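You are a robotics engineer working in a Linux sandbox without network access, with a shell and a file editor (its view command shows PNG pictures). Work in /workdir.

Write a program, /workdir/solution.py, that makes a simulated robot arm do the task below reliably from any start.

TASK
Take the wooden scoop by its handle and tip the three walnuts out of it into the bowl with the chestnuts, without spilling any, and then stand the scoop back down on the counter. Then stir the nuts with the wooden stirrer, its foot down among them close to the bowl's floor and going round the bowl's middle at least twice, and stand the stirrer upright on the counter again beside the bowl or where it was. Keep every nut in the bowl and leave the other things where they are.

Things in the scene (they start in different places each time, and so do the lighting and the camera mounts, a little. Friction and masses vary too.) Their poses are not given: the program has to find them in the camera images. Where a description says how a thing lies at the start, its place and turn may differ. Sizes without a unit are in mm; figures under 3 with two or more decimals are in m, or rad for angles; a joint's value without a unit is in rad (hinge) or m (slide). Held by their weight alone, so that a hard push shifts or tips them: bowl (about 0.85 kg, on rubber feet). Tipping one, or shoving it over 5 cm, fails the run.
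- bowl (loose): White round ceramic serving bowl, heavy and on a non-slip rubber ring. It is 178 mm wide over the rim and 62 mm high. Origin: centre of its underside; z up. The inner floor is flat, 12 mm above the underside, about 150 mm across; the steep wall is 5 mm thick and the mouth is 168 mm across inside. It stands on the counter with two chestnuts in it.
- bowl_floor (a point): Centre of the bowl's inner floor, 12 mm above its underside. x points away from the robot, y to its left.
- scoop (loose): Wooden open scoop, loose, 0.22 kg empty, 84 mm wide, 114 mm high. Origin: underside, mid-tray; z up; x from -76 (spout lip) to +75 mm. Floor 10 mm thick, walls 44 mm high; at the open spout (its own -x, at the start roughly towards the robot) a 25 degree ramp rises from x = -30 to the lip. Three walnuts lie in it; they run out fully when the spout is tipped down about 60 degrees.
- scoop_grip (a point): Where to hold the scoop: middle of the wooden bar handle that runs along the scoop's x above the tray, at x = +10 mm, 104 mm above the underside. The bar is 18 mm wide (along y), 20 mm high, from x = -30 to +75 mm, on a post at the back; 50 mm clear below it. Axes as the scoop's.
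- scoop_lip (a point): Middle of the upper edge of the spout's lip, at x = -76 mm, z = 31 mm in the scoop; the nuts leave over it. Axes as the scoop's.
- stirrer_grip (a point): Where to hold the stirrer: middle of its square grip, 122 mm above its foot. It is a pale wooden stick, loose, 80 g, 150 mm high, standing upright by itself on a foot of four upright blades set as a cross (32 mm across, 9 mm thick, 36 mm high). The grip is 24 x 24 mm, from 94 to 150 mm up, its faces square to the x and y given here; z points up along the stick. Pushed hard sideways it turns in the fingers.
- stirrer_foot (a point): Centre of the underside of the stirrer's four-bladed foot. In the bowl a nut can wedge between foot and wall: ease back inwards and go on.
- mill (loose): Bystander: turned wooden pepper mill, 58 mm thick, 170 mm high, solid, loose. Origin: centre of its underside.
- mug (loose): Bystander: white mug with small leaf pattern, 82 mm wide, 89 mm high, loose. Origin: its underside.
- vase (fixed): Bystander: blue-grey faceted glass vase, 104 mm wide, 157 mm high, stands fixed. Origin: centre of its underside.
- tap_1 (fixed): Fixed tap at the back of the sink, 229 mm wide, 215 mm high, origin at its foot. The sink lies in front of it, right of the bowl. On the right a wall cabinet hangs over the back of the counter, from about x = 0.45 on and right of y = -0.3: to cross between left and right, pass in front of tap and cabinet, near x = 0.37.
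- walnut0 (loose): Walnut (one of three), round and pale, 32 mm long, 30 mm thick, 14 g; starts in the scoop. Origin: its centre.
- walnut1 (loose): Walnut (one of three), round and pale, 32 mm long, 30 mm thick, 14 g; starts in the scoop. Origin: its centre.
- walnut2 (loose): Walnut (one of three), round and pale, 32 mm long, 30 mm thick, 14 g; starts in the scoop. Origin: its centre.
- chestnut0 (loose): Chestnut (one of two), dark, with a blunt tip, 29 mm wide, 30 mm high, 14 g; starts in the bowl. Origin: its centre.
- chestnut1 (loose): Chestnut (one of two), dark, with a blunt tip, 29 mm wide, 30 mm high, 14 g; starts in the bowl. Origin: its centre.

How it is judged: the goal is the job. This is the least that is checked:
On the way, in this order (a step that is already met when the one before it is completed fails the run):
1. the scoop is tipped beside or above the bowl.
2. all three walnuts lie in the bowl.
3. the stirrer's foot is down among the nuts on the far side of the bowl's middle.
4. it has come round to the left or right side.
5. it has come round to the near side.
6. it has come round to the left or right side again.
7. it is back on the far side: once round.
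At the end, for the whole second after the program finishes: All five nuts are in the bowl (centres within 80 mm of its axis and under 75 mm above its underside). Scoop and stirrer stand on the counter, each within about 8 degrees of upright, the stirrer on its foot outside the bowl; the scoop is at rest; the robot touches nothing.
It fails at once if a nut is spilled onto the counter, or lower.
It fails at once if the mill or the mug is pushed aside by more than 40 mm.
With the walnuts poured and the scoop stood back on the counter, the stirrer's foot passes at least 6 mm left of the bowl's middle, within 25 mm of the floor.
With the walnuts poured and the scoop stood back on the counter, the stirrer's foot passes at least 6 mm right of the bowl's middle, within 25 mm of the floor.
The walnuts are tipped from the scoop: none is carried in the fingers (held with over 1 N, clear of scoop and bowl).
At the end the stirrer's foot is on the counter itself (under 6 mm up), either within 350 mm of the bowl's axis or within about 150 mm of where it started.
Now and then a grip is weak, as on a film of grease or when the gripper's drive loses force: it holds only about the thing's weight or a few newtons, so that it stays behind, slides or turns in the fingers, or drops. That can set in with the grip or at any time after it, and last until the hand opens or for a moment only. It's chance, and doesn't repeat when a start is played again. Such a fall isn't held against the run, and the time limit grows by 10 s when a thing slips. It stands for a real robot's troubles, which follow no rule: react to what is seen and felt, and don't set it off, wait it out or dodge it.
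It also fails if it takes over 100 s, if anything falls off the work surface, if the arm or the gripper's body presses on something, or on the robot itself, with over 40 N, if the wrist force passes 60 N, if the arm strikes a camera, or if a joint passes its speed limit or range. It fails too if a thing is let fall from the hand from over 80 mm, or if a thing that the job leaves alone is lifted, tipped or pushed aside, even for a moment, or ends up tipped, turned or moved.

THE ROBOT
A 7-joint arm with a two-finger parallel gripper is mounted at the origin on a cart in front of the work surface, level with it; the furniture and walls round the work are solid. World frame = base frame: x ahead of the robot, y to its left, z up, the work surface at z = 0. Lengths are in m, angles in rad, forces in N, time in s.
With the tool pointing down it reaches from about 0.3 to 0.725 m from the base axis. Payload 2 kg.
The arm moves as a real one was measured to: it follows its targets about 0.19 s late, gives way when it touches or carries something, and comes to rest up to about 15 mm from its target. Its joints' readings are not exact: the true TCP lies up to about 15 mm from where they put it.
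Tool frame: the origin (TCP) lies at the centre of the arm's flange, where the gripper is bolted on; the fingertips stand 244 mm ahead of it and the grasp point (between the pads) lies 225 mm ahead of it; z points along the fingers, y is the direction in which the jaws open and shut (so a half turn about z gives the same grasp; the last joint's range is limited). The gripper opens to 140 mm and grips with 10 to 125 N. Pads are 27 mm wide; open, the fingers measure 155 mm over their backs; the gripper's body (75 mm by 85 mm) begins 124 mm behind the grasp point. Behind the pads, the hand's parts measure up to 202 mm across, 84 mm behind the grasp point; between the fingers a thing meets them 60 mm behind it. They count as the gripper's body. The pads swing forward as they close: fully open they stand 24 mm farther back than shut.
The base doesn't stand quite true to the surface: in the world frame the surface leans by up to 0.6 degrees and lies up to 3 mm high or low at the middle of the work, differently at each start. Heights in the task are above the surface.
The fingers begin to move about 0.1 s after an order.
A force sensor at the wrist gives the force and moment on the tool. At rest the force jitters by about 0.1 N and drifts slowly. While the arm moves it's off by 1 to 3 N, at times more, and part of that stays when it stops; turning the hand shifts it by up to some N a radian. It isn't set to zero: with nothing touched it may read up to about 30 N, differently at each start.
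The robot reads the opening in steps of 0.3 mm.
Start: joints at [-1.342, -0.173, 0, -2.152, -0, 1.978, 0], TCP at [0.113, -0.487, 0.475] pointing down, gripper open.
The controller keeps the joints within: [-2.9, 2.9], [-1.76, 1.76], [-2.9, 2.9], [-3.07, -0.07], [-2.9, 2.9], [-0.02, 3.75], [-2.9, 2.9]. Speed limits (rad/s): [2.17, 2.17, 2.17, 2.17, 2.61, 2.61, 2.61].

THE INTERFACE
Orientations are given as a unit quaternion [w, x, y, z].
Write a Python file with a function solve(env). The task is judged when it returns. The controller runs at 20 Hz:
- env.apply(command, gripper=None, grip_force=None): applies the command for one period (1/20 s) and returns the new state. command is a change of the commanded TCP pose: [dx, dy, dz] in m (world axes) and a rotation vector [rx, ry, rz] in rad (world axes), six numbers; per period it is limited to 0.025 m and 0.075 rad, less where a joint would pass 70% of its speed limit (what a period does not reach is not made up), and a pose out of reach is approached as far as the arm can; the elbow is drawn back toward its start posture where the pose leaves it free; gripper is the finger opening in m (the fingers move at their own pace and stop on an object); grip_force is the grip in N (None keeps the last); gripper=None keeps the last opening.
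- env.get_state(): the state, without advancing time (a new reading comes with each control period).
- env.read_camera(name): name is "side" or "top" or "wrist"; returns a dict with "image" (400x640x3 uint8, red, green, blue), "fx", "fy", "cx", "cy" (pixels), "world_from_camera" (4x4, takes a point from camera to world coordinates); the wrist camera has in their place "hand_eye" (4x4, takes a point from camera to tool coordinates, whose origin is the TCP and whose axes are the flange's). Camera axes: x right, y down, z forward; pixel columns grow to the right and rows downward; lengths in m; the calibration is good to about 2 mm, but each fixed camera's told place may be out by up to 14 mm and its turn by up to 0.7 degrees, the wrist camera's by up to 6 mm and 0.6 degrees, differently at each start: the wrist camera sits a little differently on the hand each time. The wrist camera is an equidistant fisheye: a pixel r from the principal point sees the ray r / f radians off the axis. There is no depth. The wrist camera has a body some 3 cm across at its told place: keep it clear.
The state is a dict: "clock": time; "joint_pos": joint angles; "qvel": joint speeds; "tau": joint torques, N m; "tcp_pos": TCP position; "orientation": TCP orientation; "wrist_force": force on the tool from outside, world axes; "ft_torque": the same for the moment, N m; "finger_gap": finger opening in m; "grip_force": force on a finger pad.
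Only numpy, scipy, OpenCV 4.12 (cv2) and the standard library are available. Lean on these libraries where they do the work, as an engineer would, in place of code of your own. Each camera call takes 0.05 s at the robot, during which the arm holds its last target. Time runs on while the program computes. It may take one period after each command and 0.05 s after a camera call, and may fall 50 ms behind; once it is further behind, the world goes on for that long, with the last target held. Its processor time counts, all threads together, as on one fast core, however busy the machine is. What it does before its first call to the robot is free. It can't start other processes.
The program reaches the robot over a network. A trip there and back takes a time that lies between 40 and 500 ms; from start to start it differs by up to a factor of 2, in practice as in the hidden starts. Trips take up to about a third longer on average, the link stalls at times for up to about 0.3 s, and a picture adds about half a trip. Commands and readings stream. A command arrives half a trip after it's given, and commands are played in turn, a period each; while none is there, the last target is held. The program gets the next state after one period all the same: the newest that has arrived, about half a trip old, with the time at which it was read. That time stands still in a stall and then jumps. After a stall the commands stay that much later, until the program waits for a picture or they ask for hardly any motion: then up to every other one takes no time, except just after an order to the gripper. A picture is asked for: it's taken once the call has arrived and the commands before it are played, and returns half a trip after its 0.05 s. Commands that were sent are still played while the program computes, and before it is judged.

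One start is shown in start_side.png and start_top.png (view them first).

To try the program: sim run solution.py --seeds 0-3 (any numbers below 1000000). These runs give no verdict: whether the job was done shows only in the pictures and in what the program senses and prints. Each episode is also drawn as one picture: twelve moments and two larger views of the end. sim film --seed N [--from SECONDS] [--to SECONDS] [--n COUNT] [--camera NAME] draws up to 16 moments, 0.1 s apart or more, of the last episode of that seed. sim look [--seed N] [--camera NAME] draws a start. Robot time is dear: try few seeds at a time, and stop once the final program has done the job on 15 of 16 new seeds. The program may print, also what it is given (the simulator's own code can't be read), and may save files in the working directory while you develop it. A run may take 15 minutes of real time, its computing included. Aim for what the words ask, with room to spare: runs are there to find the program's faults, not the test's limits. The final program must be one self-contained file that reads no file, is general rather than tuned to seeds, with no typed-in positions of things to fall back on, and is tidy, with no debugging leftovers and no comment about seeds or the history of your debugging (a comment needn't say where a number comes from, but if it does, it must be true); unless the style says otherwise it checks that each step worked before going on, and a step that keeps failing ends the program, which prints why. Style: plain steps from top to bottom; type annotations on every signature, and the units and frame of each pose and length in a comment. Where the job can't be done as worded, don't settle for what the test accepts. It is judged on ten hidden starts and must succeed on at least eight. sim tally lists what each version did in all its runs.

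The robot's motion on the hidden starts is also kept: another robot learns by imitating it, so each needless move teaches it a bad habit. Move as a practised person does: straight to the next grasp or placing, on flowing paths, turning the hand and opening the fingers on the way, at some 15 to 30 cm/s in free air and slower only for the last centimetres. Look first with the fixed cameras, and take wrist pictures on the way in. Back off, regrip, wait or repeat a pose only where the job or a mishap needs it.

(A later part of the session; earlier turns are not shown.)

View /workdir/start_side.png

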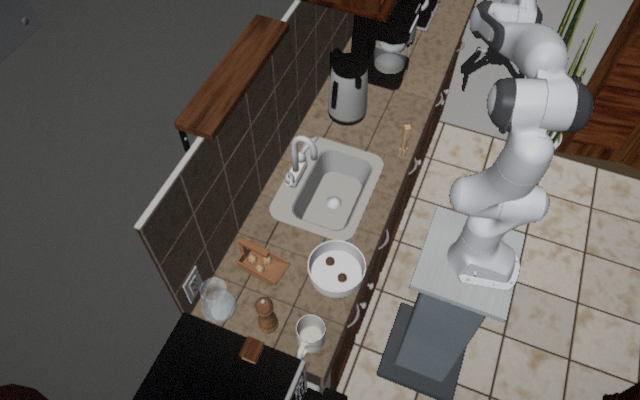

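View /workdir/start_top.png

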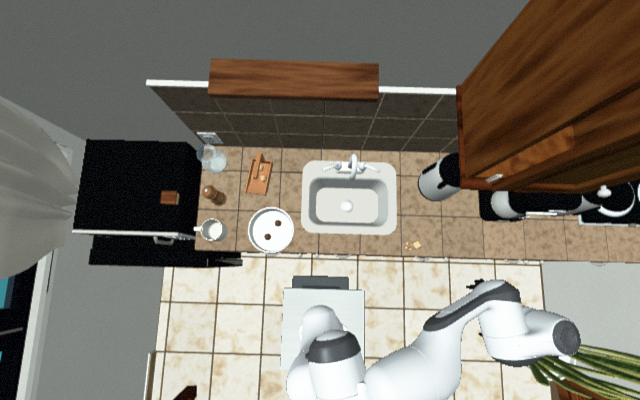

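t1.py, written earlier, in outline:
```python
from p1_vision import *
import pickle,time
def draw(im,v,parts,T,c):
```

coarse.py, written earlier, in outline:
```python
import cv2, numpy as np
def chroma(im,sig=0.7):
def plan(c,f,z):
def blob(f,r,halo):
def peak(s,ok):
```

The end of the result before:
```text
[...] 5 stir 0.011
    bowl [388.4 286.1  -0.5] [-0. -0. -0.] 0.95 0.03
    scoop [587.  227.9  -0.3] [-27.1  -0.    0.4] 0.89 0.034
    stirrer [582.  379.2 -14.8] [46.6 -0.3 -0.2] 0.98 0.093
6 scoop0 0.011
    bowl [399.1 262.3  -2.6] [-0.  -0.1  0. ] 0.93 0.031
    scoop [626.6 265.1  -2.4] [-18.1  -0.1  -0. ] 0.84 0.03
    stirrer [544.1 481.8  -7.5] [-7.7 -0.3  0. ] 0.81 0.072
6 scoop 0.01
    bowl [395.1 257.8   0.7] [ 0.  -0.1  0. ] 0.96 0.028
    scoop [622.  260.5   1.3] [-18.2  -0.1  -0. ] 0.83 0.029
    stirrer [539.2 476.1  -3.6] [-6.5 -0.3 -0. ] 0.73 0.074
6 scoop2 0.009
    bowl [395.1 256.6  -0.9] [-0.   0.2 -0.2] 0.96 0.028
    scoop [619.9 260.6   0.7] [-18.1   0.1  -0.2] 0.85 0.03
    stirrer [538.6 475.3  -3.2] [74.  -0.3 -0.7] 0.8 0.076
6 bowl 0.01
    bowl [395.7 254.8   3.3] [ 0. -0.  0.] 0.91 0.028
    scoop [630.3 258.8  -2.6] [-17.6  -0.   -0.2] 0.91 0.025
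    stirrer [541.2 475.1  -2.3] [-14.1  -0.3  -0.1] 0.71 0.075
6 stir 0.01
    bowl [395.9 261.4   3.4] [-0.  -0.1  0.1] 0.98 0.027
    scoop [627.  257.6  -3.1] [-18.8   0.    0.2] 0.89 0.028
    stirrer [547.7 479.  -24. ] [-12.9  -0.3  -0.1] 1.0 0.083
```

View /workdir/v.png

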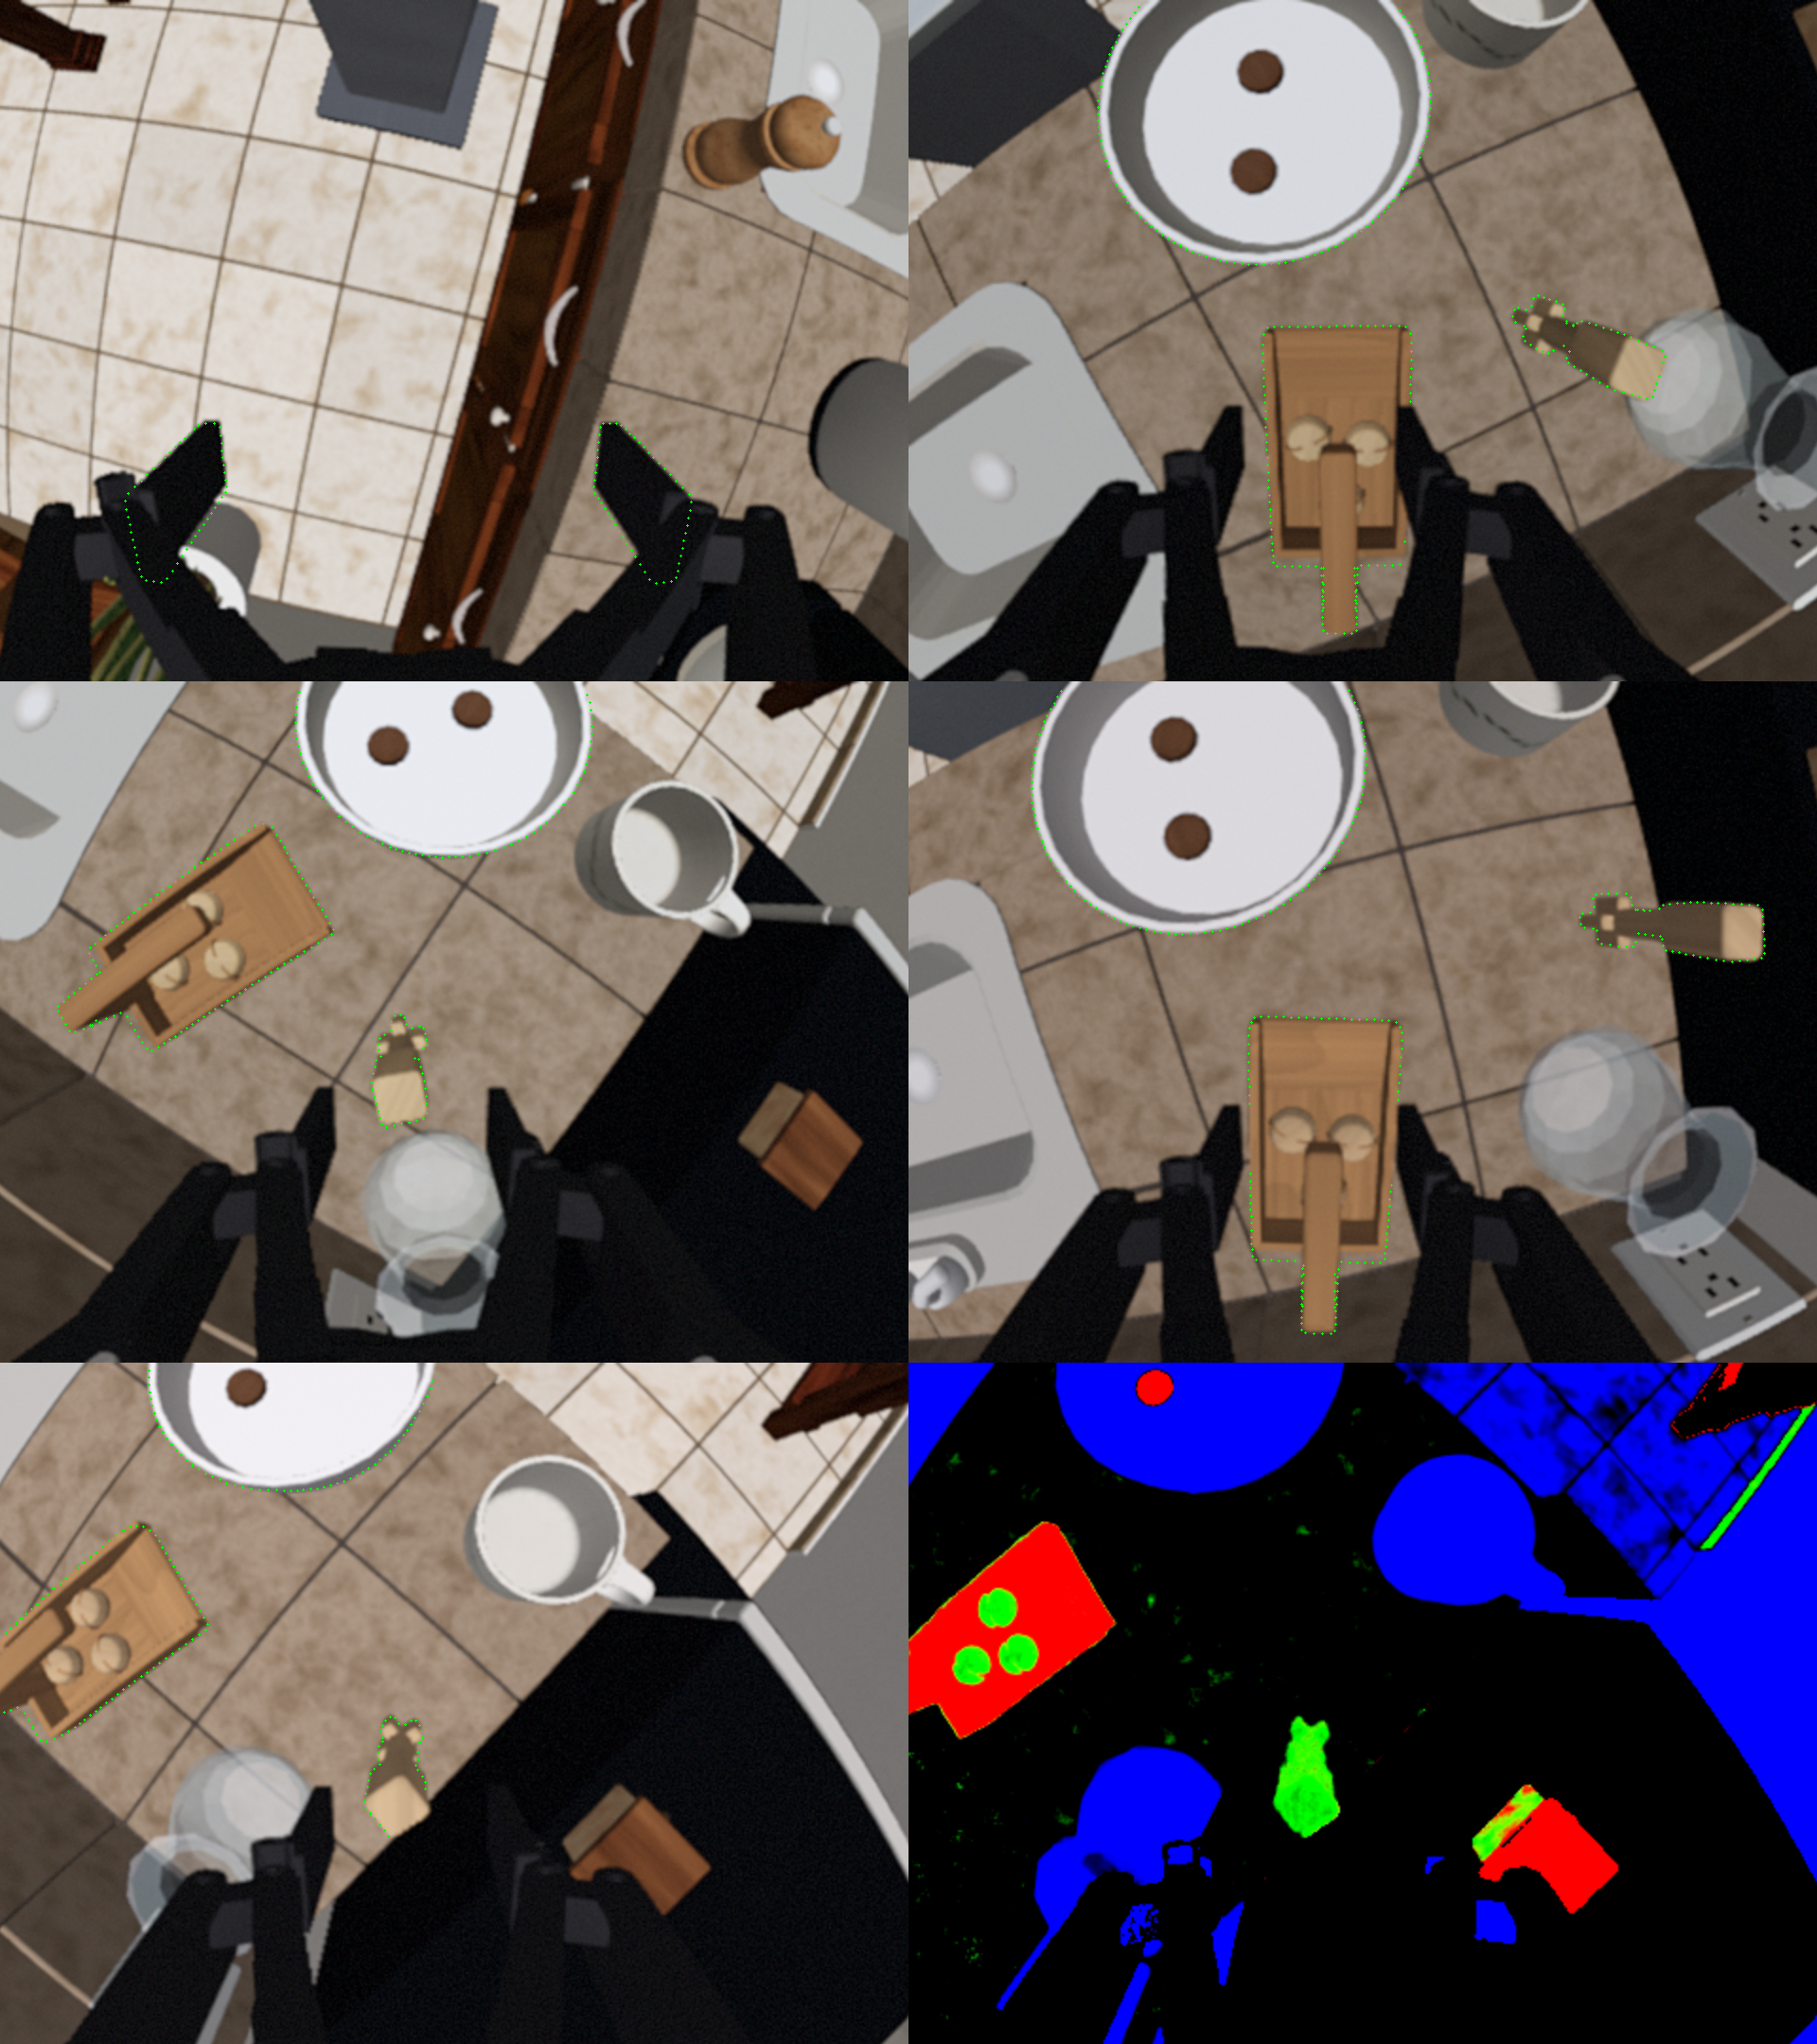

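```bash
cd /workdir; cat > t2.py <<'E'
from t1 import *
g=pickle.load(open('data/g1.pkl','rb')); w=g['wrist']; s=g['state']
H=np.eye(4); H[:3,:3]=Rotation.from_quat(np.roll(s['orientation'],-1)).as_matrix(); H[:3,3]=s['tcp_pos']; H=H@np.linalg.inv(FLANGE)
V=[]
for i,k in ((0,5),(1,6)):
    w['image']=cv2.imread(f'looks/wrist_{k}.png')[...,::-1].copy(); v=View(w,H@FLANGE@w['hand_eye'])
    T,q=fit_outline(v,ramp(v.bright,-.1,-1.0),pads(.14),H,[.004,.004,.004,.006,.006,.006]); cal=np.linalg.inv(T)@v.camera
    top,o,log,pics=pickle.load(open(f'data/e{i}.pkl','rb'))
    for p in pics[1:5]:
        v=View(p,p['hand']@cal); v.hidden=(cv2.dilate(v.dark.astype('u1'),np.ones((5,5)))*(np.arange(400)[:,None]>205)*(abs(np.arange(640)-320)<20+np.arange(400)[:,None]-150)).astype('f4')
        V.append((v,o))
r=np.arange(-.035,.036,.005)
for back,front,zf in [(.075,-.072,0),(.069,-.072,0),(.067,-.072,0),(.065,-.072,0),(.067,-.076,0),(.067,-.072,.02)]:
    S=[np.r_[box((-0.076, back), (-0.042, 0.042), (0.031,)),box((front, back), (-0.042, 0.042), (0.044,)),box((front if zf==0 else -.03, back), (-0.042, 0.042), (0,))],SCOOP[1],SCOOP[2]]
    R=[search(v,v.orange,S,pose([*o['scoop'][0][:2],0],o['scoop'][0][2]),lattice(r,r),[.03,.03,.01,.005,.005,.2]) for v,o in V]
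    print(back,front,zf,np.array([q for _,q in R])*100,np.array([T[2,3] for T,_ in R])*1e3,np.array([T[0,3] for T,_ in R])*1e3)
for h,sh,b in [(.0115,.007,.016),(.011,.007,.016),(.011,.008,.0155),(.0105,.0075,.015)]:
    S=[box((-h,h),(-h,h),(.094,.15)),np.r_[ring(sh,.036,8),ring(sh,.094,8)],box((-b,b),(-.004,.004),(0,.036)),box((-.004,.004),(-b,b),(0,.036))]
    R=[search(v,v.straw,S,pose([*o['stirrer'][0],0]),lattice(r,r,yaw=[0,.5,1]),[.03,.03,.002,.005,.005,.5],3) for v,o in V]
    print(h,sh,b,np.array([q for _,q in R])*100,np.array([T[2,3] for T,_ in R])*1e3,np.array([T[0,3] for T,_ in R])*1e3,np.degrees([yaw_of(T) for T,_ in R])%90)
def tri(obs):
    f=lambda X:np.concatenate([V[i][0].project(X)-u for i,u in obs]); r=least_squares(f,[.5,.55,.1]); return r.x*1e3,r.fun
print('block',tri([(3,(504,246)),(2,(580,27)),(7,(414,256))]),tri([(3,(555,245)),(7,(471,268))]),tri([(3,(529,213)),(7,(440,235))]))
print('micro front corner',tri([(3,(553,123)),(7,(525,130))]))
E
python3 t2.py
```

```text
0.075 -0.072 0 [87.  86.3 98.5 88.8 83.3 84.6 91.2 89.1] [-0.8 -1.3  0.6 -0.3  1.3  0.7 -2.6 -3.1] [587.9 586.6 592.  587.  622.  619.9 630.3 627. ]
0.069 -0.072 0 [ 98.2  97.6  98.5 100.   95.7  96.   94.   97. ] [ 0.  -0.5  0.6  1.   0.4  0.8 -3.3 -3.4] [587.9 586.7 592.  587.1 621.9 620.  630.6 627. ]
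0.067 -0.072 0 [96.5 93.1 98.5 98.1 94.8 95.9 92.6 97. ] [ 2.3  1.4  0.6  2.6  1.9  2.5 -3.1 -2.8] [587.9 587.  592.  587.2 621.9 620.2 630.5 626.9]
0.065 -0.072 0 [ 95.5  84.7 100.   89.9  91.4  85.2  92.8  96. ] [ 5.7  1.4  0.6  1.9  4.4  2.8 -2.2 -1.7] [587.7 587.  592.  587.2 621.7 620.2 630.2 626.8]
0.067 -0.076 0 [95.5 91.7 88.1 95.4 94.2 96.  90.  93.9] [-3.3 -0.3 -1.6 -2.1 -2.8 -0.6 -5.1 -7.1] [591.5 588.3 596.2 590.5 626.  622.5 635.  631.5]
0.067 -0.072 0.02 [97.3 93.1 97.1 97.2 94.9 95.9 91.3 98. ] [3.6 1.4 6.  3.9 3.9 2.5 1.  5.5] [587.  587.  585.7 587.1 620.1 620.2 621.6 619.6]
0.0115 0.007 0.016 [73.4 73.5 81.  88.4 78.3 78.9 76.7 79.4] [-2.8 -3.7 -3.1 -1.6 -1.1 -1.2 -0.7 -1.9] [578.9 577.5 580.6 577.7 538.6 538.7 540.5 541.8] [44.  47.9 39.6 43.8 82.9 75.1 75.2 72.9]
0.011 0.007 0.016 [77.8 76.5 89.8 88.4 76.5 78.9 72.6 80. ] [-2.9 -3.3 -2.6 -0.9  0.2 -0.1  0.6 -1.8] [577.7 577.8 580.3 577.8 538.3 538.6 539.6 542.2] [49.4 44.4 42.7 45.3 85.3 71.8 77.7 74.7]
0.011 0.008 0.0155 [82.3 81.8 94.8 86.7 84.1 82.9 85.5 86.5] [-2.3 -2.9 -2.5 -0.7 -0.1  0.   0.2 -1.8] [578.3 577.6 580.4 577.6 538.9 538.8 540.4 542.3] [43.6 44.5 42.9 45.5 85.4 71.8 78.2 76.1]
0.0105 0.0075 0.015 [79.  80.9 93.1 75.  78.8 77.3 83.1 89.2] [-1.4 -1.4 -1.9  0.   0.9  1.5  1.1 -1.4] [577.  577.3 579.9 577.5 538.8 538.6 540.  541.3] [52.2 41.8 45.8 50.5 87.7 68.9 80.6 76.7]
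block (array([490.5, 579.3, 126.8]), array([ 0.6, -2.6,  0.1,  8.1,  5.7, -0.1])) (array([460.5, 593.3, 182.2]), array([-0. ,  1.2,  0.2, -1. ])) (array([456.6, 554.2, 164.7]), array([-0.5,  5.6,  1.2, -4.8]))
micro front corner (array([235.2, 683.5, -59.7]), array([ 2.2, -5.9, -2.6,  5.2]))
```

```bash
cd /workdir; cat > t3.py <<'E'
import coarse,pickle,cv2,numpy as np
c=pickle.load(open('data/g1.pkl','rb'))['top']
for s in range(2,26):
    c['image']=cv2.imread(f'looks/top_{s}.png')[...,::-1].copy(); o=coarse.survey(c)
    b=o['bowl'][0]; a=o['scoop'][0]; yaw=np.arctan2(b[1],b[0])-np.radians(72); e=np.r_[b+.096*np.array([np.cos(yaw),np.sin(yaw)]),yaw]
    out=[]
    for pw in (1,2,3):
        cl=[]
        for t in np.linspace(0,1,21):
            p=a+(e-a)*[t,t,t**pw]; d=[]
            for k,r in (('mill',.029),('stirrer',.017),('vase',.052)):
                q=o[k][0]-p[:2]; u=abs(q@[np.cos(p[2]),np.sin(p[2])])-.076; v=abs(q@[-np.sin(p[2]),np.cos(p[2])])-.042
                d.append(np.hypot(max(u,0),max(v,0))-r)
            cl.append(min(d))
        out.append(round(min(cl)*1e3))
    print(s,round(cl[0]*1e3),out,np.degrees([a[2],yaw]).round())
E
python3 t3.py
```

```text
2 30 [30, 30, 30] [ -4. -43.]
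3 40 [40, 40, 40] [-20. -44.]
4 86 [86, 86, 86] [ -4. -36.]
5 69 [69, 69, 69] [-24. -35.]
6 63 [63, 63, 63] [-20. -38.]
7 98 [98, 96, 93] [  8. -37.]
8 81 [72, 76, 78] [ -8. -32.]
9 25 [25, 25, 25] [  4. -43.]
10 126 [90, 90, 90] [ 20. -35.]
11 29 [29, 29, 29] [-24. -42.]
12 113 [85, 86, 86] [-28. -33.]
13 43 [42, 42, 42] [-28. -36.]
14 71 [71, 71, 71] [  4. -35.]
15 46 [46, 46, 46] [ -8. -38.]
16 69 [57, 51, 45] [ 20. -39.]
17 55 [55, 55, 55] [  8. -40.]
18 157 [157, 157, 157] [ -8. -40.]
19 78 [78, 78, 78] [-20. -34.]
20 133 [133, 133, 132] [ 28. -36.]
21 11 [11, 11, 11] [-48. -40.]
22 -5 [-5, -5, -5] [ 20. -38.]
23 48 [48, 48, 48] [ -8. -37.]
24 42 [42, 42, 42] [ -4. -41.]
25 56 [56, 56, 56] [ 16. -41.]
```

```bash
cd /workdir; python3 - <<'E'
s=open('p1_vision.py').read()
a=s.index("SCOOP = ["); b=s.index("FLANGE =")
s=s[:a]+'''SCOOP = [np.r_[box((-0.076, 0.069), (-0.042, 0.042), (0.031,)),
               box((-0.072, 0.069), (-0.042, 0.042), (0.044,)),
               box((-0.034, 0.069), (-0.042, 0.042), (0.0,))],
         box((-0.030, 0.075), (-0.009, 0.009), (0.094, 0.114)),
         box((0.058, 0.075), (-0.009, 0.009), (0.044, 0.094))]
STIRRER = [box((-0.011, 0.011), (-0.011, 0.011), (0.094, 0.150)),
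           np.r_[ring(0.008, 0.036, 8), ring(0.008, 0.094, 8)],
           box((-0.0155, 0.0155), (-0.004, 0.004), (0.0, 0.036)),
           box((-0.004, 0.004), (-0.0155, 0.0155), (0.0, 0.036))]
'''+s[b:]
open('p1_vision.py','w').write(s)
E
cat > p2_survey.py <<'E'


@dataclass
class Scene:
    """Where the things stand (poses, world); each is updated as better pictures come in."""
    bowl: Array
    scoop: Array
    stirrer: Array
    mill: Array
    vase: Array


def survey(view: View) -> Scene:
    """Find everything, to within a few cm, in a picture from the top camera."""
    def plan(mask: Array, *heights: float) -> Array:
        return np.mean([sample(mask, view.project(GRID + (0, 0, z))) for z in heights], axis=0)

    def contrast(chart: Array, distance: Array) -> Array:
        inside, around = distance <= 0, (distance > 0.003) & (distance < 0.018)
        return cv2.filter2D(chart, -1, (inside / inside.sum() - around / around.sum()).astype(np.float32))

    def disc(chart: Array, radius: float) -> Array:
        cells = int(radius / CELL) + 7
        return contrast(chart, np.hypot(*np.mgrid[-cells:cells + 1, -cells:cells + 1]) * CELL - radius)

    def peak(name: str, score: Array, allowed: Array, least: float) -> Array:
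        best = np.argmax(score * allowed)
        if score.flat[best] < least:
            raise StepFailed(f"the top camera does not show the {name}")
        return GRID.reshape(-1, 3)[best]

    def away(place: Array, distance: float) -> Array:
        return np.linalg.norm(GRID - place, axis=-1) > distance

    bowl = peak("bowl", disc(plan(view.pale, 0.05), 0.088), ON_COUNTER, 0.5)

    tray, (u, v) = plan(view.orange, 0.035), np.mgrid[-35:36, -35:36] * CELL
    yaws = np.radians(np.arange(-78, 79, 6))
    scores = [contrast(tray, np.maximum(abs(u * np.cos(a) + v * np.sin(a)) - 0.076,
                                        abs(v * np.cos(a) - u * np.sin(a)) - 0.042)) * ON_COUNTER for a in yaws]
    best = int(np.argmax([score.max() for score in scores]))
    scoop = peak("scoop", scores[best], ON_COUNTER, 0.35)

    free = ON_COUNTER & away(bowl, 0.1) & away(scoop, 0.065)
    mill = peak("mill", disc(plan(view.orange, 0.02, 0.08, 0.14), 0.025), free & away(scoop, 0.085), 0.1)
    vase = peak("vase", disc(plan(view.pale, 0.03, 0.07, 0.11), 0.048), free & (GRID[..., 0] > bowl[0] + 0.08)
                & (GRID[..., 1] > scoop[1]), 0.1)

    # The stirrer is only a little yellower than the counter round it, and its top is brighter.
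    counter = (~view.dark & (abs(view.red - 1) < 0.35) & (abs(view.yellow - 1) < 0.4)).astype(np.float32)
    red, yellow, bright = (x - cv2.blur(x * counter, (31, 31)) / (cv2.blur(counter, (31, 31)) + 1e-3)
                           for x in (view.red, view.yellow, view.bright))
    straw = ramp(yellow - 0.5 * red.clip(0), 0.05, 0.35) * (abs(view.red - 1.15) < 0.55)
    stick = disc(plan(straw, 0.02, 0.07, 0.11, 0.145), 0.012).clip(0)
    top = disc(plan(straw * ramp(bright, 0, 0.2), 0.15), 0.012).clip(0)
    free &= away(mill, 0.05) & (cv2.blur(plan(counter, 0), (35, 35)) > 0.3)
    stirrer = peak("stirrer", np.sqrt(stick * top), free, 0.2)
    return Scene(pose(bowl), pose(scoop, yaws[best]), pose(stirrer), pose(mill), pose(vase))
E
cat > p3_arm.py <<'E'


# ---------------------------------------------------------------- arm

PERIOD = 0.05
FAST, CARRY, SLOW = 0.30, 0.22, 0.07  # m/s: empty hand, loaded hand, last centimetres
TURN_RATE = 0.9  # rad/s


class Slipped(Exception):
    """The thing has left the fingers, or moved too far in them."""


class Arm:
    """Streams hand poses to the robot, trims out its tracking error and watches the grip."""

    def __init__(self, env: Any) -> None:
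        self.env = env
        self.state = env.get_state()
        self.target = self.sent = self.hand  # wanted and last commanded hand poses (world)
        self.recent = [self.target] * 12
        self.trim = np.zeros(6)  # added to the wanted pose (m, rad, world axes)
        self.trimming = True
        self.opening = self.state["finger_gap"]
        self.grip = 60.0
        self.held_gap: float | None = None  # finger opening on the held thing (m)
        self.mount = np.eye(4)  # true wrist camera from its told pose (hand frame)

    @property
    def hand(self) -> Array:
        """The hand's pose (world) by the newest joint readings."""
        tcp = pose(self.state["tcp_pos"])
        tcp[:3, :3] = Rotation.from_quat(np.roll(self.state["orientation"], -1)).as_matrix()
        return tcp @ np.linalg.inv(FLANGE)

    @property
    def force(self) -> Array:
        """Force on the tool (N, world axes), not zeroed."""
        return self.state["wrist_force"]

    def step(self, target: Array) -> None:
        """Send one period's hand pose (world)."""
        self.target, self.recent = target, self.recent[1:] + [target]
        command = nudged(target, self.trim)
        self.state = self.env.apply(difference(command @ FLANGE, self.sent @ FLANGE), self.opening, self.grip)
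        self.sent = command
        if self.trimming:
            # The arm runs late, so it is compared with the nearest of its targets of a moment ago.
            hand = self.hand
            error = min((difference(old, hand) for old in self.recent[:7:2]), key=span)
            speed = span(difference(target, self.recent[0])) / (11 * PERIOD)
            self.trim += 0.08 * error / (1 + (speed / 0.07) ** 2)
            self.trim = self.trim.clip(-np.repeat((0.018, 0.04), 3), np.repeat((0.018, 0.04), 3))
        if self.held_gap is not None and self.state["finger_gap"] < self.held_gap - 0.008:
            self.held_gap = None
            raise Slipped("the fingers have closed on nothing")

    def move(self, *legs: tuple[Array, float], until: Callable[[], bool] = lambda: False) -> bool:
        """Flow through (hand pose, speed in m/s) legs; True if `until` cut the move short."""
        start = self.target
        knots, times = [np.zeros(6)], [0.0]
        for goal, speed in legs:
            knots.append(difference(goal, start))
            leg = knots[-1] - knots[-2]
            turn_rate = TURN_RATE * min(1.0, speed / 0.15)
            times.append(times[-1] + max(np.linalg.norm(leg[:3]) / speed,
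                                         np.linalg.norm(leg[3:]) / turn_rate, PERIOD))
        window = np.hanning(11)[1:-1] / 5  # rounds the corners, the start and the stop
        clock = np.arange(-7, times[-1] / PERIOD + 9) * PERIOD
        path = [np.convolve(np.interp(clock, times, axis), window, "valid") for axis in np.transpose(knots)]
        for change in np.transpose(path):
            self.step(nudged(start, change))
            if until():
                return True
        return False

    def hold(self, until: Callable[[], bool], seconds: float) -> bool:
        """Keep the target until a condition is met (True) or the time is up."""
        for _ in range(round(seconds / PERIOD)):
            if until():
                return True
            self.step(self.target)
        return until()

    def settle(self, within: float, seconds: float = 0.8) -> None:
        """Let the arm catch up with its target, to within a distance (m)."""
        self.hold(lambda: np.linalg.norm(self.hand[:3, 3] - self.target[:3, 3]) < within, seconds)

    def look(self) -> View:
        """Take a wrist picture; what the hand itself covers is marked as hidden."""
        shot = self.env.read_camera("wrist")
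        self.state = self.env.get_state()
        self.recent = self.recent[4:] + [self.target] * 4
        hand = self.hand
        view = View(shot, hand @ self.mount @ FLANGE @ shot["hand_eye"])
        fingers = pads(self.state["finger_gap"]) + [box((-0.02, 0.02), (-0.08, 0.08), (0.035, 0.13))]
        near = cv2.dilate(view.silhouette(fingers, hand), np.ones((7, 7)))
        view.hidden = cv2.dilate(near * (view.bright < -0.7), np.ones((5, 5))).astype(np.float32)
        view.hand = hand
        return view

    def calibrate(self) -> View:
        """Find how the wrist camera sits on the hand, from where it sees the open pads."""
        view = self.look()
        view.hidden[:] = 0
        seen, share = fit_outline(view, ramp(view.bright, -0.1, -1.0), pads(self.state["finger_gap"]),
                                  self.hand, (0.004, 0.004, 0.004, 0.006, 0.006, 0.006))
        if share > 0.3:
            self.mount = np.linalg.inv(seen) @ self.hand
            view.camera = self.hand @ self.mount @ FLANGE @ view.shot["hand_eye"]
        return view


def span(change: Array) -> float:
    """Size (m) of a shift and turn, the turn counted at a hand's length."""
    return float(np.linalg.norm(change * (1, 1, 1, 0.2, 0.2, 0.2)))
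E
cat > p4_task.py <<'E'


# ---------------------------------------------------------------- the job

SCOOP_GRASP = pose((0.010, 0, 0.102), tip=0.21)
SCOOP_LIP = pose((-0.076, 0, 0.031))
STIRRER_GRASP = pose((0, 0, 0.122), tip=0.35)
FLOOR = 0.012
inv = np.linalg.inv

def D(T): return np.r_[T[:3,3]*1e3, np.degrees(Rotation.from_matrix(T[:3,:3]).as_euler('ZYX'))].round(1).tolist()

def find_standing(view, mask, parts, guess, reach, yaws, yaw_spread, z_spread):
    shifts = np.arange(-reach, reach + 0.001, 0.005)
    return search(view, mask, parts, guess, lattice(shifts, shifts, yaw=yaws), (0.03, 0.03, z_spread, 0.005, 0.005, yaw_spread), len(yaws))

def see_bowl(view, scene):
    T, share = find_standing(view, view.pale, BOWL, scene.bowl, 0.035, (0,), 0.001, 0.008)
    print(' bowl', D(T), share)
    if share > 0.5: scene.bowl = pose(T[:3, 3])

def see_stirrer(view, scene):
    T, share = find_standing(view, view.straw, STIRRER, scene.stirrer, 0.04, (0, 0.52, -0.52), 0.5, 0.002)
    print(' stirrer', D(T), share)
    if share > 0.55: scene.stirrer = pose(T[:3, 3], yaw_of(T))
    return share > 0.55

def in_hand(arm, mask_name, parts, grasp):
    view = arm.look()
    pivot = pose(grasp[:3, 3])
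    centred = [part - grasp[:3, 3] for part in parts]
    guess = view.hand @ inv(grasp) @ pivot
    T, share = fit_outline(view, getattr(view, mask_name), centred, guess, (0.01, 0.002, 0.005, 0.015, 0.2, 0.015))
    new = pivot @ inv(T) @ view.hand
    print(' in hand', round(arm.state['clock'],2), D(new), share)
    return view, (new if share > .5 else grasp)

def close(arm, width):
    arm.settle(0.003)
    print(' close err', (difference(arm.target, arm.hand)*1e3).round(1), (arm.trim*1e3).round(1))
    arm.trimming = False
    arm.opening = 0.0
    arm.hold(lambda: arm.state["grip_force"] > 0.6 * arm.grip, 1.2)
    print(' closed', arm.state['clock'], arm.state['finger_gap'], arm.state['grip_force'])
    arm.held_gap = arm.state["finger_gap"]
    arm.trimming = True

def set_down(arm, goal):
    arm.settle(0.006, 0.4)
    rest = arm.force.copy()
    arm.trimming = False
    hit = arm.move((nudged(goal, (0, 0, -0.012)), 0.035), until=lambda: arm.force[2] - rest[2] > 4.0)
    print(' down', hit, (difference(arm.hand, goal)*1e3).round(1), (difference(arm.target, goal)*1e3).round(1), (arm.force-rest).round(1))
    arm.step(nudged(arm.target, (0, 0, 0.7*(arm.hand[2, 3] - arm.target[2, 3]))))
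    arm.held_gap = None
    arm.opening = 0.05
    arm.hold(lambda: arm.state['finger_gap'] > 0.04, 1.0)
    arm.trimming = True

def stirrer_grasp(scene):
    place = scene.stirrer[:3, 3]
    liked = 0.7 * np.arctan2(place[1], place[0]) if place[1] > 0 else -0.2
    turn = round((liked - yaw_of(scene.stirrer)) / (np.pi / 2)) * np.pi / 2
    scene.stirrer = scene.stirrer @ pose(yaw=turn)
    return scene.stirrer @ STIRRER_GRASP

def solve(env):
    shot = env.read_camera("top")
    scene = survey(View(shot, shot["world_from_camera"]))
    print({k: D(v)[:4] for k, v in vars(scene).items()})
    arm = Arm(env)
    view = arm.calibrate()
    print(' mount', D(arm.mount))
    if scene.stirrer[1,3] < 0: see_stirrer(view, scene)
    arm.opening = 0.05
    hover = scene.scoop @ SCOOP_GRASP @ pose((-0.015, 0, 0.06))
    arm.move((pose((0.33, -0.22, 0.24), -0.8, 0.1), FAST), (hover @ pose((-0.02, 0, 0.015)), FAST), (hover, 0.15))
    arm.settle(0.008, 0.3)
    view = arm.look()
    scene.scoop, share = find_standing(view, view.orange, SCOOP, scene.scoop, 0.035, (0,), 0.2, 0.008)
    print(' scoop', D(scene.scoop), share)
    scene.scoop = pose(scene.scoop[:3, 3], yaw_of(scene.scoop))
    see_bowl(view, scene)
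    scene.stirrer[2, 3] = scene.bowl[2, 3]
    if scene.stirrer[1,3] > 0: see_stirrer(view, scene)
    grasp = SCOOP_GRASP
    goal = scene.scoop @ grasp
    arm.move((goal @ pose((0, 0, 0.02)), 0.15), (goal, SLOW))
    close(arm, 0.018)
    yaw = np.arctan2(scene.bowl[1, 3], scene.bowl[0, 3]) - 1.26
    def pouring(degrees):
        z = np.interp(degrees, (0, 15, 30, 45, 65), (0.108, 0.095, 0.083, 0.074, 0.070))
        return pose(scene.bowl[:3, 3], yaw) @ pose((0.025, 0, z), tip=np.radians(degrees)) @ inv(SCOOP_LIP) @ grasp
    arm.move((nudged(goal, (0, 0, 0.02)), 0.12), (nudged(goal, (-0.005, 0, 0.08)), CARRY), (pouring(0), CARRY))
    view, grasp = in_hand(arm, 'orange', SCOOP, grasp)
    see_bowl(view, scene)
    arm.move((pouring(12), 0.15), *[(pouring(a), 0.08) for a in (20, 30, 40)], *[(pouring(a), 0.12) for a in (48, 56, 65)])
    arm.settle(0.008, 0.3)
    view, grasp = in_hand(arm, 'orange', SCOOP, grasp)
    goal = scene.scoop @ grasp
    arm.move(*[(nudged(pouring(a), (0, 0, 0.008)), CARRY) for a in (50, 35, 20)], (pouring(0), CARRY), (nudged(goal, (-0.005, 0, 0.08)), CARRY), (nudged(goal, (0, 0, 0.015)), 0.15))
    view, grasp = in_hand(arm, 'orange', SCOOP, grasp)
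    set_down(arm, scene.scoop @ grasp)
    view = arm.look()
    T, share = find_standing(view, view.orange, SCOOP, scene.scoop, 0.015, (0,), 0.2, 0.008); print(' scoop', D(T), share)

    hover = stirrer_grasp(scene) @ pose((0, 0, 0.07))
    up = arm.target @ pose((0, 0, 0.06))
    if scene.stirrer[1, 3] < 0:
        legs = [(pose((0.40, 0.05, 0.21), 0.0, 0.3), FAST), (pose((0.37, -0.2, 0.2), yaw_of(hover), 0.35), FAST)]
    else:
        legs = [(nudged(up, (-0.015, 0, 0.04)), FAST)]
    arm.move((up, CARRY), *legs, (hover, CARRY))
    arm.settle(0.008, 0.3)
    view = arm.look()
    see_stirrer(view, scene)
    grasp = STIRRER_GRASP
    goal = stirrer_grasp(scene)
    arm.move((goal @ pose((0, 0, 0.035)), 0.15), (goal, SLOW))
    close(arm, 0.024)
    yaw = np.clip(yaw_of(goal), 0.0, 0.9)
    def foot(x, y, z): return pose(scene.bowl[:3, 3] + (x, y, z), yaw) @ grasp
    lift = 0.085
    way = [(pose((0.37, -0.2, lift), yaw_of(goal)) @ grasp, CARRY)] if scene.stirrer[1, 3] < -0.22 else []
    arm.move((nudged(goal, (0, 0, 0.02)), 0.12), (nudged(goal, (0, 0, lift)), CARRY), *way, (foot(0, 0, lift), CARRY))
    arm.settle(0.008, 0.3)
    view, grasp = in_hand(arm, 'straw', STIRRER, grasp)
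    see_bowl(view, scene)
    spots = np.r_[ring(0.028, 0, 16), ring(0.014, 0, 8), [[0, 0, 0]]]
    taken = 1 - view.pale
    cost = sample(taken, view.project(scene.bowl[:3, 3] + spots[:, None] + np.r_[ring(0.02, 0.027, 16), ring(0.01, 0.027, 8)])).mean(1)
    spot = spots[np.argmin(cost)]
    print(' spot', spot, cost.min())
    rest = arm.force.copy()
    radius, angle, height = np.hypot(*spot[:2]), np.arctan2(spot[1], spot[0]), 0.045
    arm.move((foot(spot[0], spot[1], height), 0.15))
    turned, last, rate = 0.0, None, 0.0
    for i in range(300):
        push = arm.force - rest
        height = height + 0.002 if push[2] > 5 else max(FLOOR + 0.008, height - 0.003)
        radius = max(radius - 0.003, 0.008) if np.hypot(*push[:2]) > 5 else min(radius + 0.0015, 0.031)
        if i > 5: rate = min(rate + 0.4, 3.2)
        angle += rate * PERIOD
        arm.step(foot(radius * np.cos(angle), radius * np.sin(angle), height))
        at = (arm.hand @ inv(grasp))[:3, 3] - scene.bowl[:3, 3]
        now = np.arctan2(at[1], at[0])
        if last is not None and at[2] < FLOOR + 0.018: turned += (now - last + np.pi) % (2 * np.pi) - np.pi
        last = now
        if i % 8 == 0: print('  stir', i, round(np.hypot(*at[:2])*1e3), round(at[2]*1e3), push.round(1), round(radius*1e3))
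        if turned > 2.3 * 2 * np.pi: break
    arm.move((foot(0.02*np.cos(angle+.8), 0.02*np.sin(angle+.8), 0.04), 0.12), (foot(0, 0, lift), 0.15))
    view, grasp = in_hand(arm, 'straw', STIRRER, grasp)
    goal = scene.stirrer @ grasp
    arm.move(*way, (nudged(goal, (0, 0, lift)), CARRY), (nudged(goal, (0, 0, 0.015)), 0.15))
    view, grasp = in_hand(arm, 'straw', STIRRER, grasp)
    set_down(arm, scene.stirrer @ grasp)
    arm.move((arm.target @ pose((0, 0, 0.07)), 0.15))
    arm.settle(0.008, 0.3)
    see_stirrer(arm.look(), scene)
    print('done', arm.state['clock'])
E
cat > wrap.py <<'E'


_solve = solve
def solve(env):
    import pickle, os, time
    class Rec:
        def __init__(s): s.log=[]; s.pics=[]
        def apply(s,c,g=None,f=None):
            st=env.apply(c,g,f); s.log.append((np.array(c),g,st)); return st
        def get_state(s): return env.get_state()
        def read_camera(s,n):
            p=env.read_camera(n); s.pics.append(dict(p,name=n,state=env.get_state())); return p
    r=Rec(); name='data/r%05d.pkl'%(int(abs(env.get_state()['wrist_force'][0])*1e4)%100000); print(name)
    try: _solve(r)
    finally: pickle.dump((r.log,r.pics),open(name,'wb'))
E
cat > build.sh <<'E'
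cat p1_vision.py p2_survey.py p3_arm.py p4_task.py > solution.py; cat solution.py wrap.py > dev.py
E
sh build.sh; python3 - <<'E'
from solution import *
import pickle,time
c=pickle.load(open('data/g1.pkl','rb'))['top']
for s in range(2,26):
    c['image']=cv2.imread(f'looks/top_{s}.png')[...,::-1].copy(); t=time.process_time(); sc=survey(View(c,c['world_from_camera']))
    print(s,round(time.process_time()-t,2),{k:[round(x) for x in np.array(D(v))[[0,1,3]]] for k,v in vars(sc).items()})
E
```

```text
2 0.36 {'bowl': [408, 223, 0], 'scoop': [630, 283, -6], 'stirrer': [540, 466, 0], 'mill': [363, -260, 0], 'vase': [639, 406, 0]}
3 0.36 {'bowl': [408, 217, 0], 'scoop': [549, 334, -18], 'stirrer': [465, 451, 0], 'mill': [384, -332, 0], 'vase': [660, 445, 0]}
4 0.3 {'bowl': [387, 286, 0], 'scoop': [588, 280, 0], 'stirrer': [363, -347, 0], 'mill': [510, 448, 0], 'vase': [627, 472, 0]}
5 0.25 {'bowl': [390, 298, 0], 'scoop': [585, 244, -24], 'stirrer': [570, 388, 0], 'mill': [342, -239, 0], 'vase': [636, 457, 0]}
6 0.25 {'bowl': [420, 280, 0], 'scoop': [642, 280, -18], 'stirrer': [564, 487, 0], 'mill': [360, -278, 0], 'vase': [660, 439, 0]}
7 0.25 {'bowl': [426, 301, 0], 'scoop': [636, 238, 6], 'stirrer': [453, -308, 0], 'mill': [510, 466, 0], 'vase': [666, 436, 0]}
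8 0.25 {'bowl': [393, 334, 0], 'scoop': [603, 265, -6], 'stirrer': [531, 415, 0], 'mill': [345, -263, 0], 'vase': [627, 442, 0]}
9 0.24 {'bowl': [411, 232, 0], 'scoop': [603, 319, 6], 'stirrer': [501, 451, 0], 'mill': [339, -281, 0], 'vase': [660, 439, 0]}
10 0.26 {'bowl': [435, 328, 0], 'scoop': [606, 229, 24], 'stirrer': [405, -308, 0], 'mill': [540, 451, 0], 'vase': [651, 472, 0]}
11 0.26 {'bowl': [396, 229, 0], 'scoop': [579, 322, -24], 'stirrer': [330, -356, 0], 'mill': [537, 451, 0], 'vase': [633, 451, 0]}
12 0.28 {'bowl': [402, 331, 0], 'scoop': [603, 247, -24], 'stirrer': [348, -287, 0], 'mill': [507, 454, 0], 'vase': [666, 460, 0]}
13 0.23 {'bowl': [426, 307, 0], 'scoop': [609, 325, -30], 'stirrer': [378, -347, 0], 'mill': [507, 451, 0], 'vase': [666, 460, 0]}
14 0.22 {'bowl': [399, 301, 0], 'scoop': [594, 292, 0], 'stirrer': [438, -389, 0], 'mill': [495, 448, 0], 'vase': [630, 457, 0]}
15 0.23 {'bowl': [399, 265, 0], 'scoop': [609, 205, -12], 'stirrer': [369, -317, 0], 'mill': [534, 481, 0], 'vase': [651, 337, 0]}
16 0.23 {'bowl': [408, 262, 0], 'scoop': [615, 181, 18], 'stirrer': [369, -362, 0], 'mill': [567, 460, 0], 'vase': [576, 340, 0]}
17 0.22 {'bowl': [429, 268, 0], 'scoop': [618, 307, 12], 'stirrer': [417, -338, 0], 'mill': [510, 481, 0], 'vase': [660, 460, 0]}
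18 0.25 {'bowl': [399, 250, 0], 'scoop': [618, 196, -12], 'stirrer': [444, -395, 0], 'mill': [558, 454, 0], 'vase': [648, 445, 0]}
19 0.36 {'bowl': [390, 301, 0], 'scoop': [588, 277, -24], 'stirrer': [348, -317, 0], 'mill': [528, 460, 0], 'vase': [630, 448, 0]}
20 0.3 {'bowl': [393, 286, 0], 'scoop': [603, 214, 30], 'stirrer': [531, 454, 0], 'mill': [363, -290, 0], 'vase': [648, 472, 0]}
21 0.21 {'bowl': [432, 271, 0], 'scoop': [615, 337, -42], 'stirrer': [504, 454, 0], 'mill': [336, -239, 0], 'vase': [645, 457, 0]}
22 0.22 {'bowl': [387, 259, 0], 'scoop': [591, 325, 18], 'stirrer': [330, -269, 0], 'mill': [516, 409, 0], 'vase': [636, 436, 0]}
23 0.22 {'bowl': [426, 301, 0], 'scoop': [639, 331, -12], 'stirrer': [408, -332, 0], 'mill': [543, 466, 0], 'vase': [675, 469, 0]}
24 0.22 {'bowl': [432, 256, 0], 'scoop': [627, 301, 0], 'stirrer': [564, 406, 0], 'mill': [366, -275, 0], 'vase': [663, 445, 0]}
25 0.22 {'bowl': [402, 238, 0], 'scoop': [588, 262, 18], 'stirrer': [459, 367, 0], 'mill': [348, -263, 0], 'vase': [666, 430, 0]}
```

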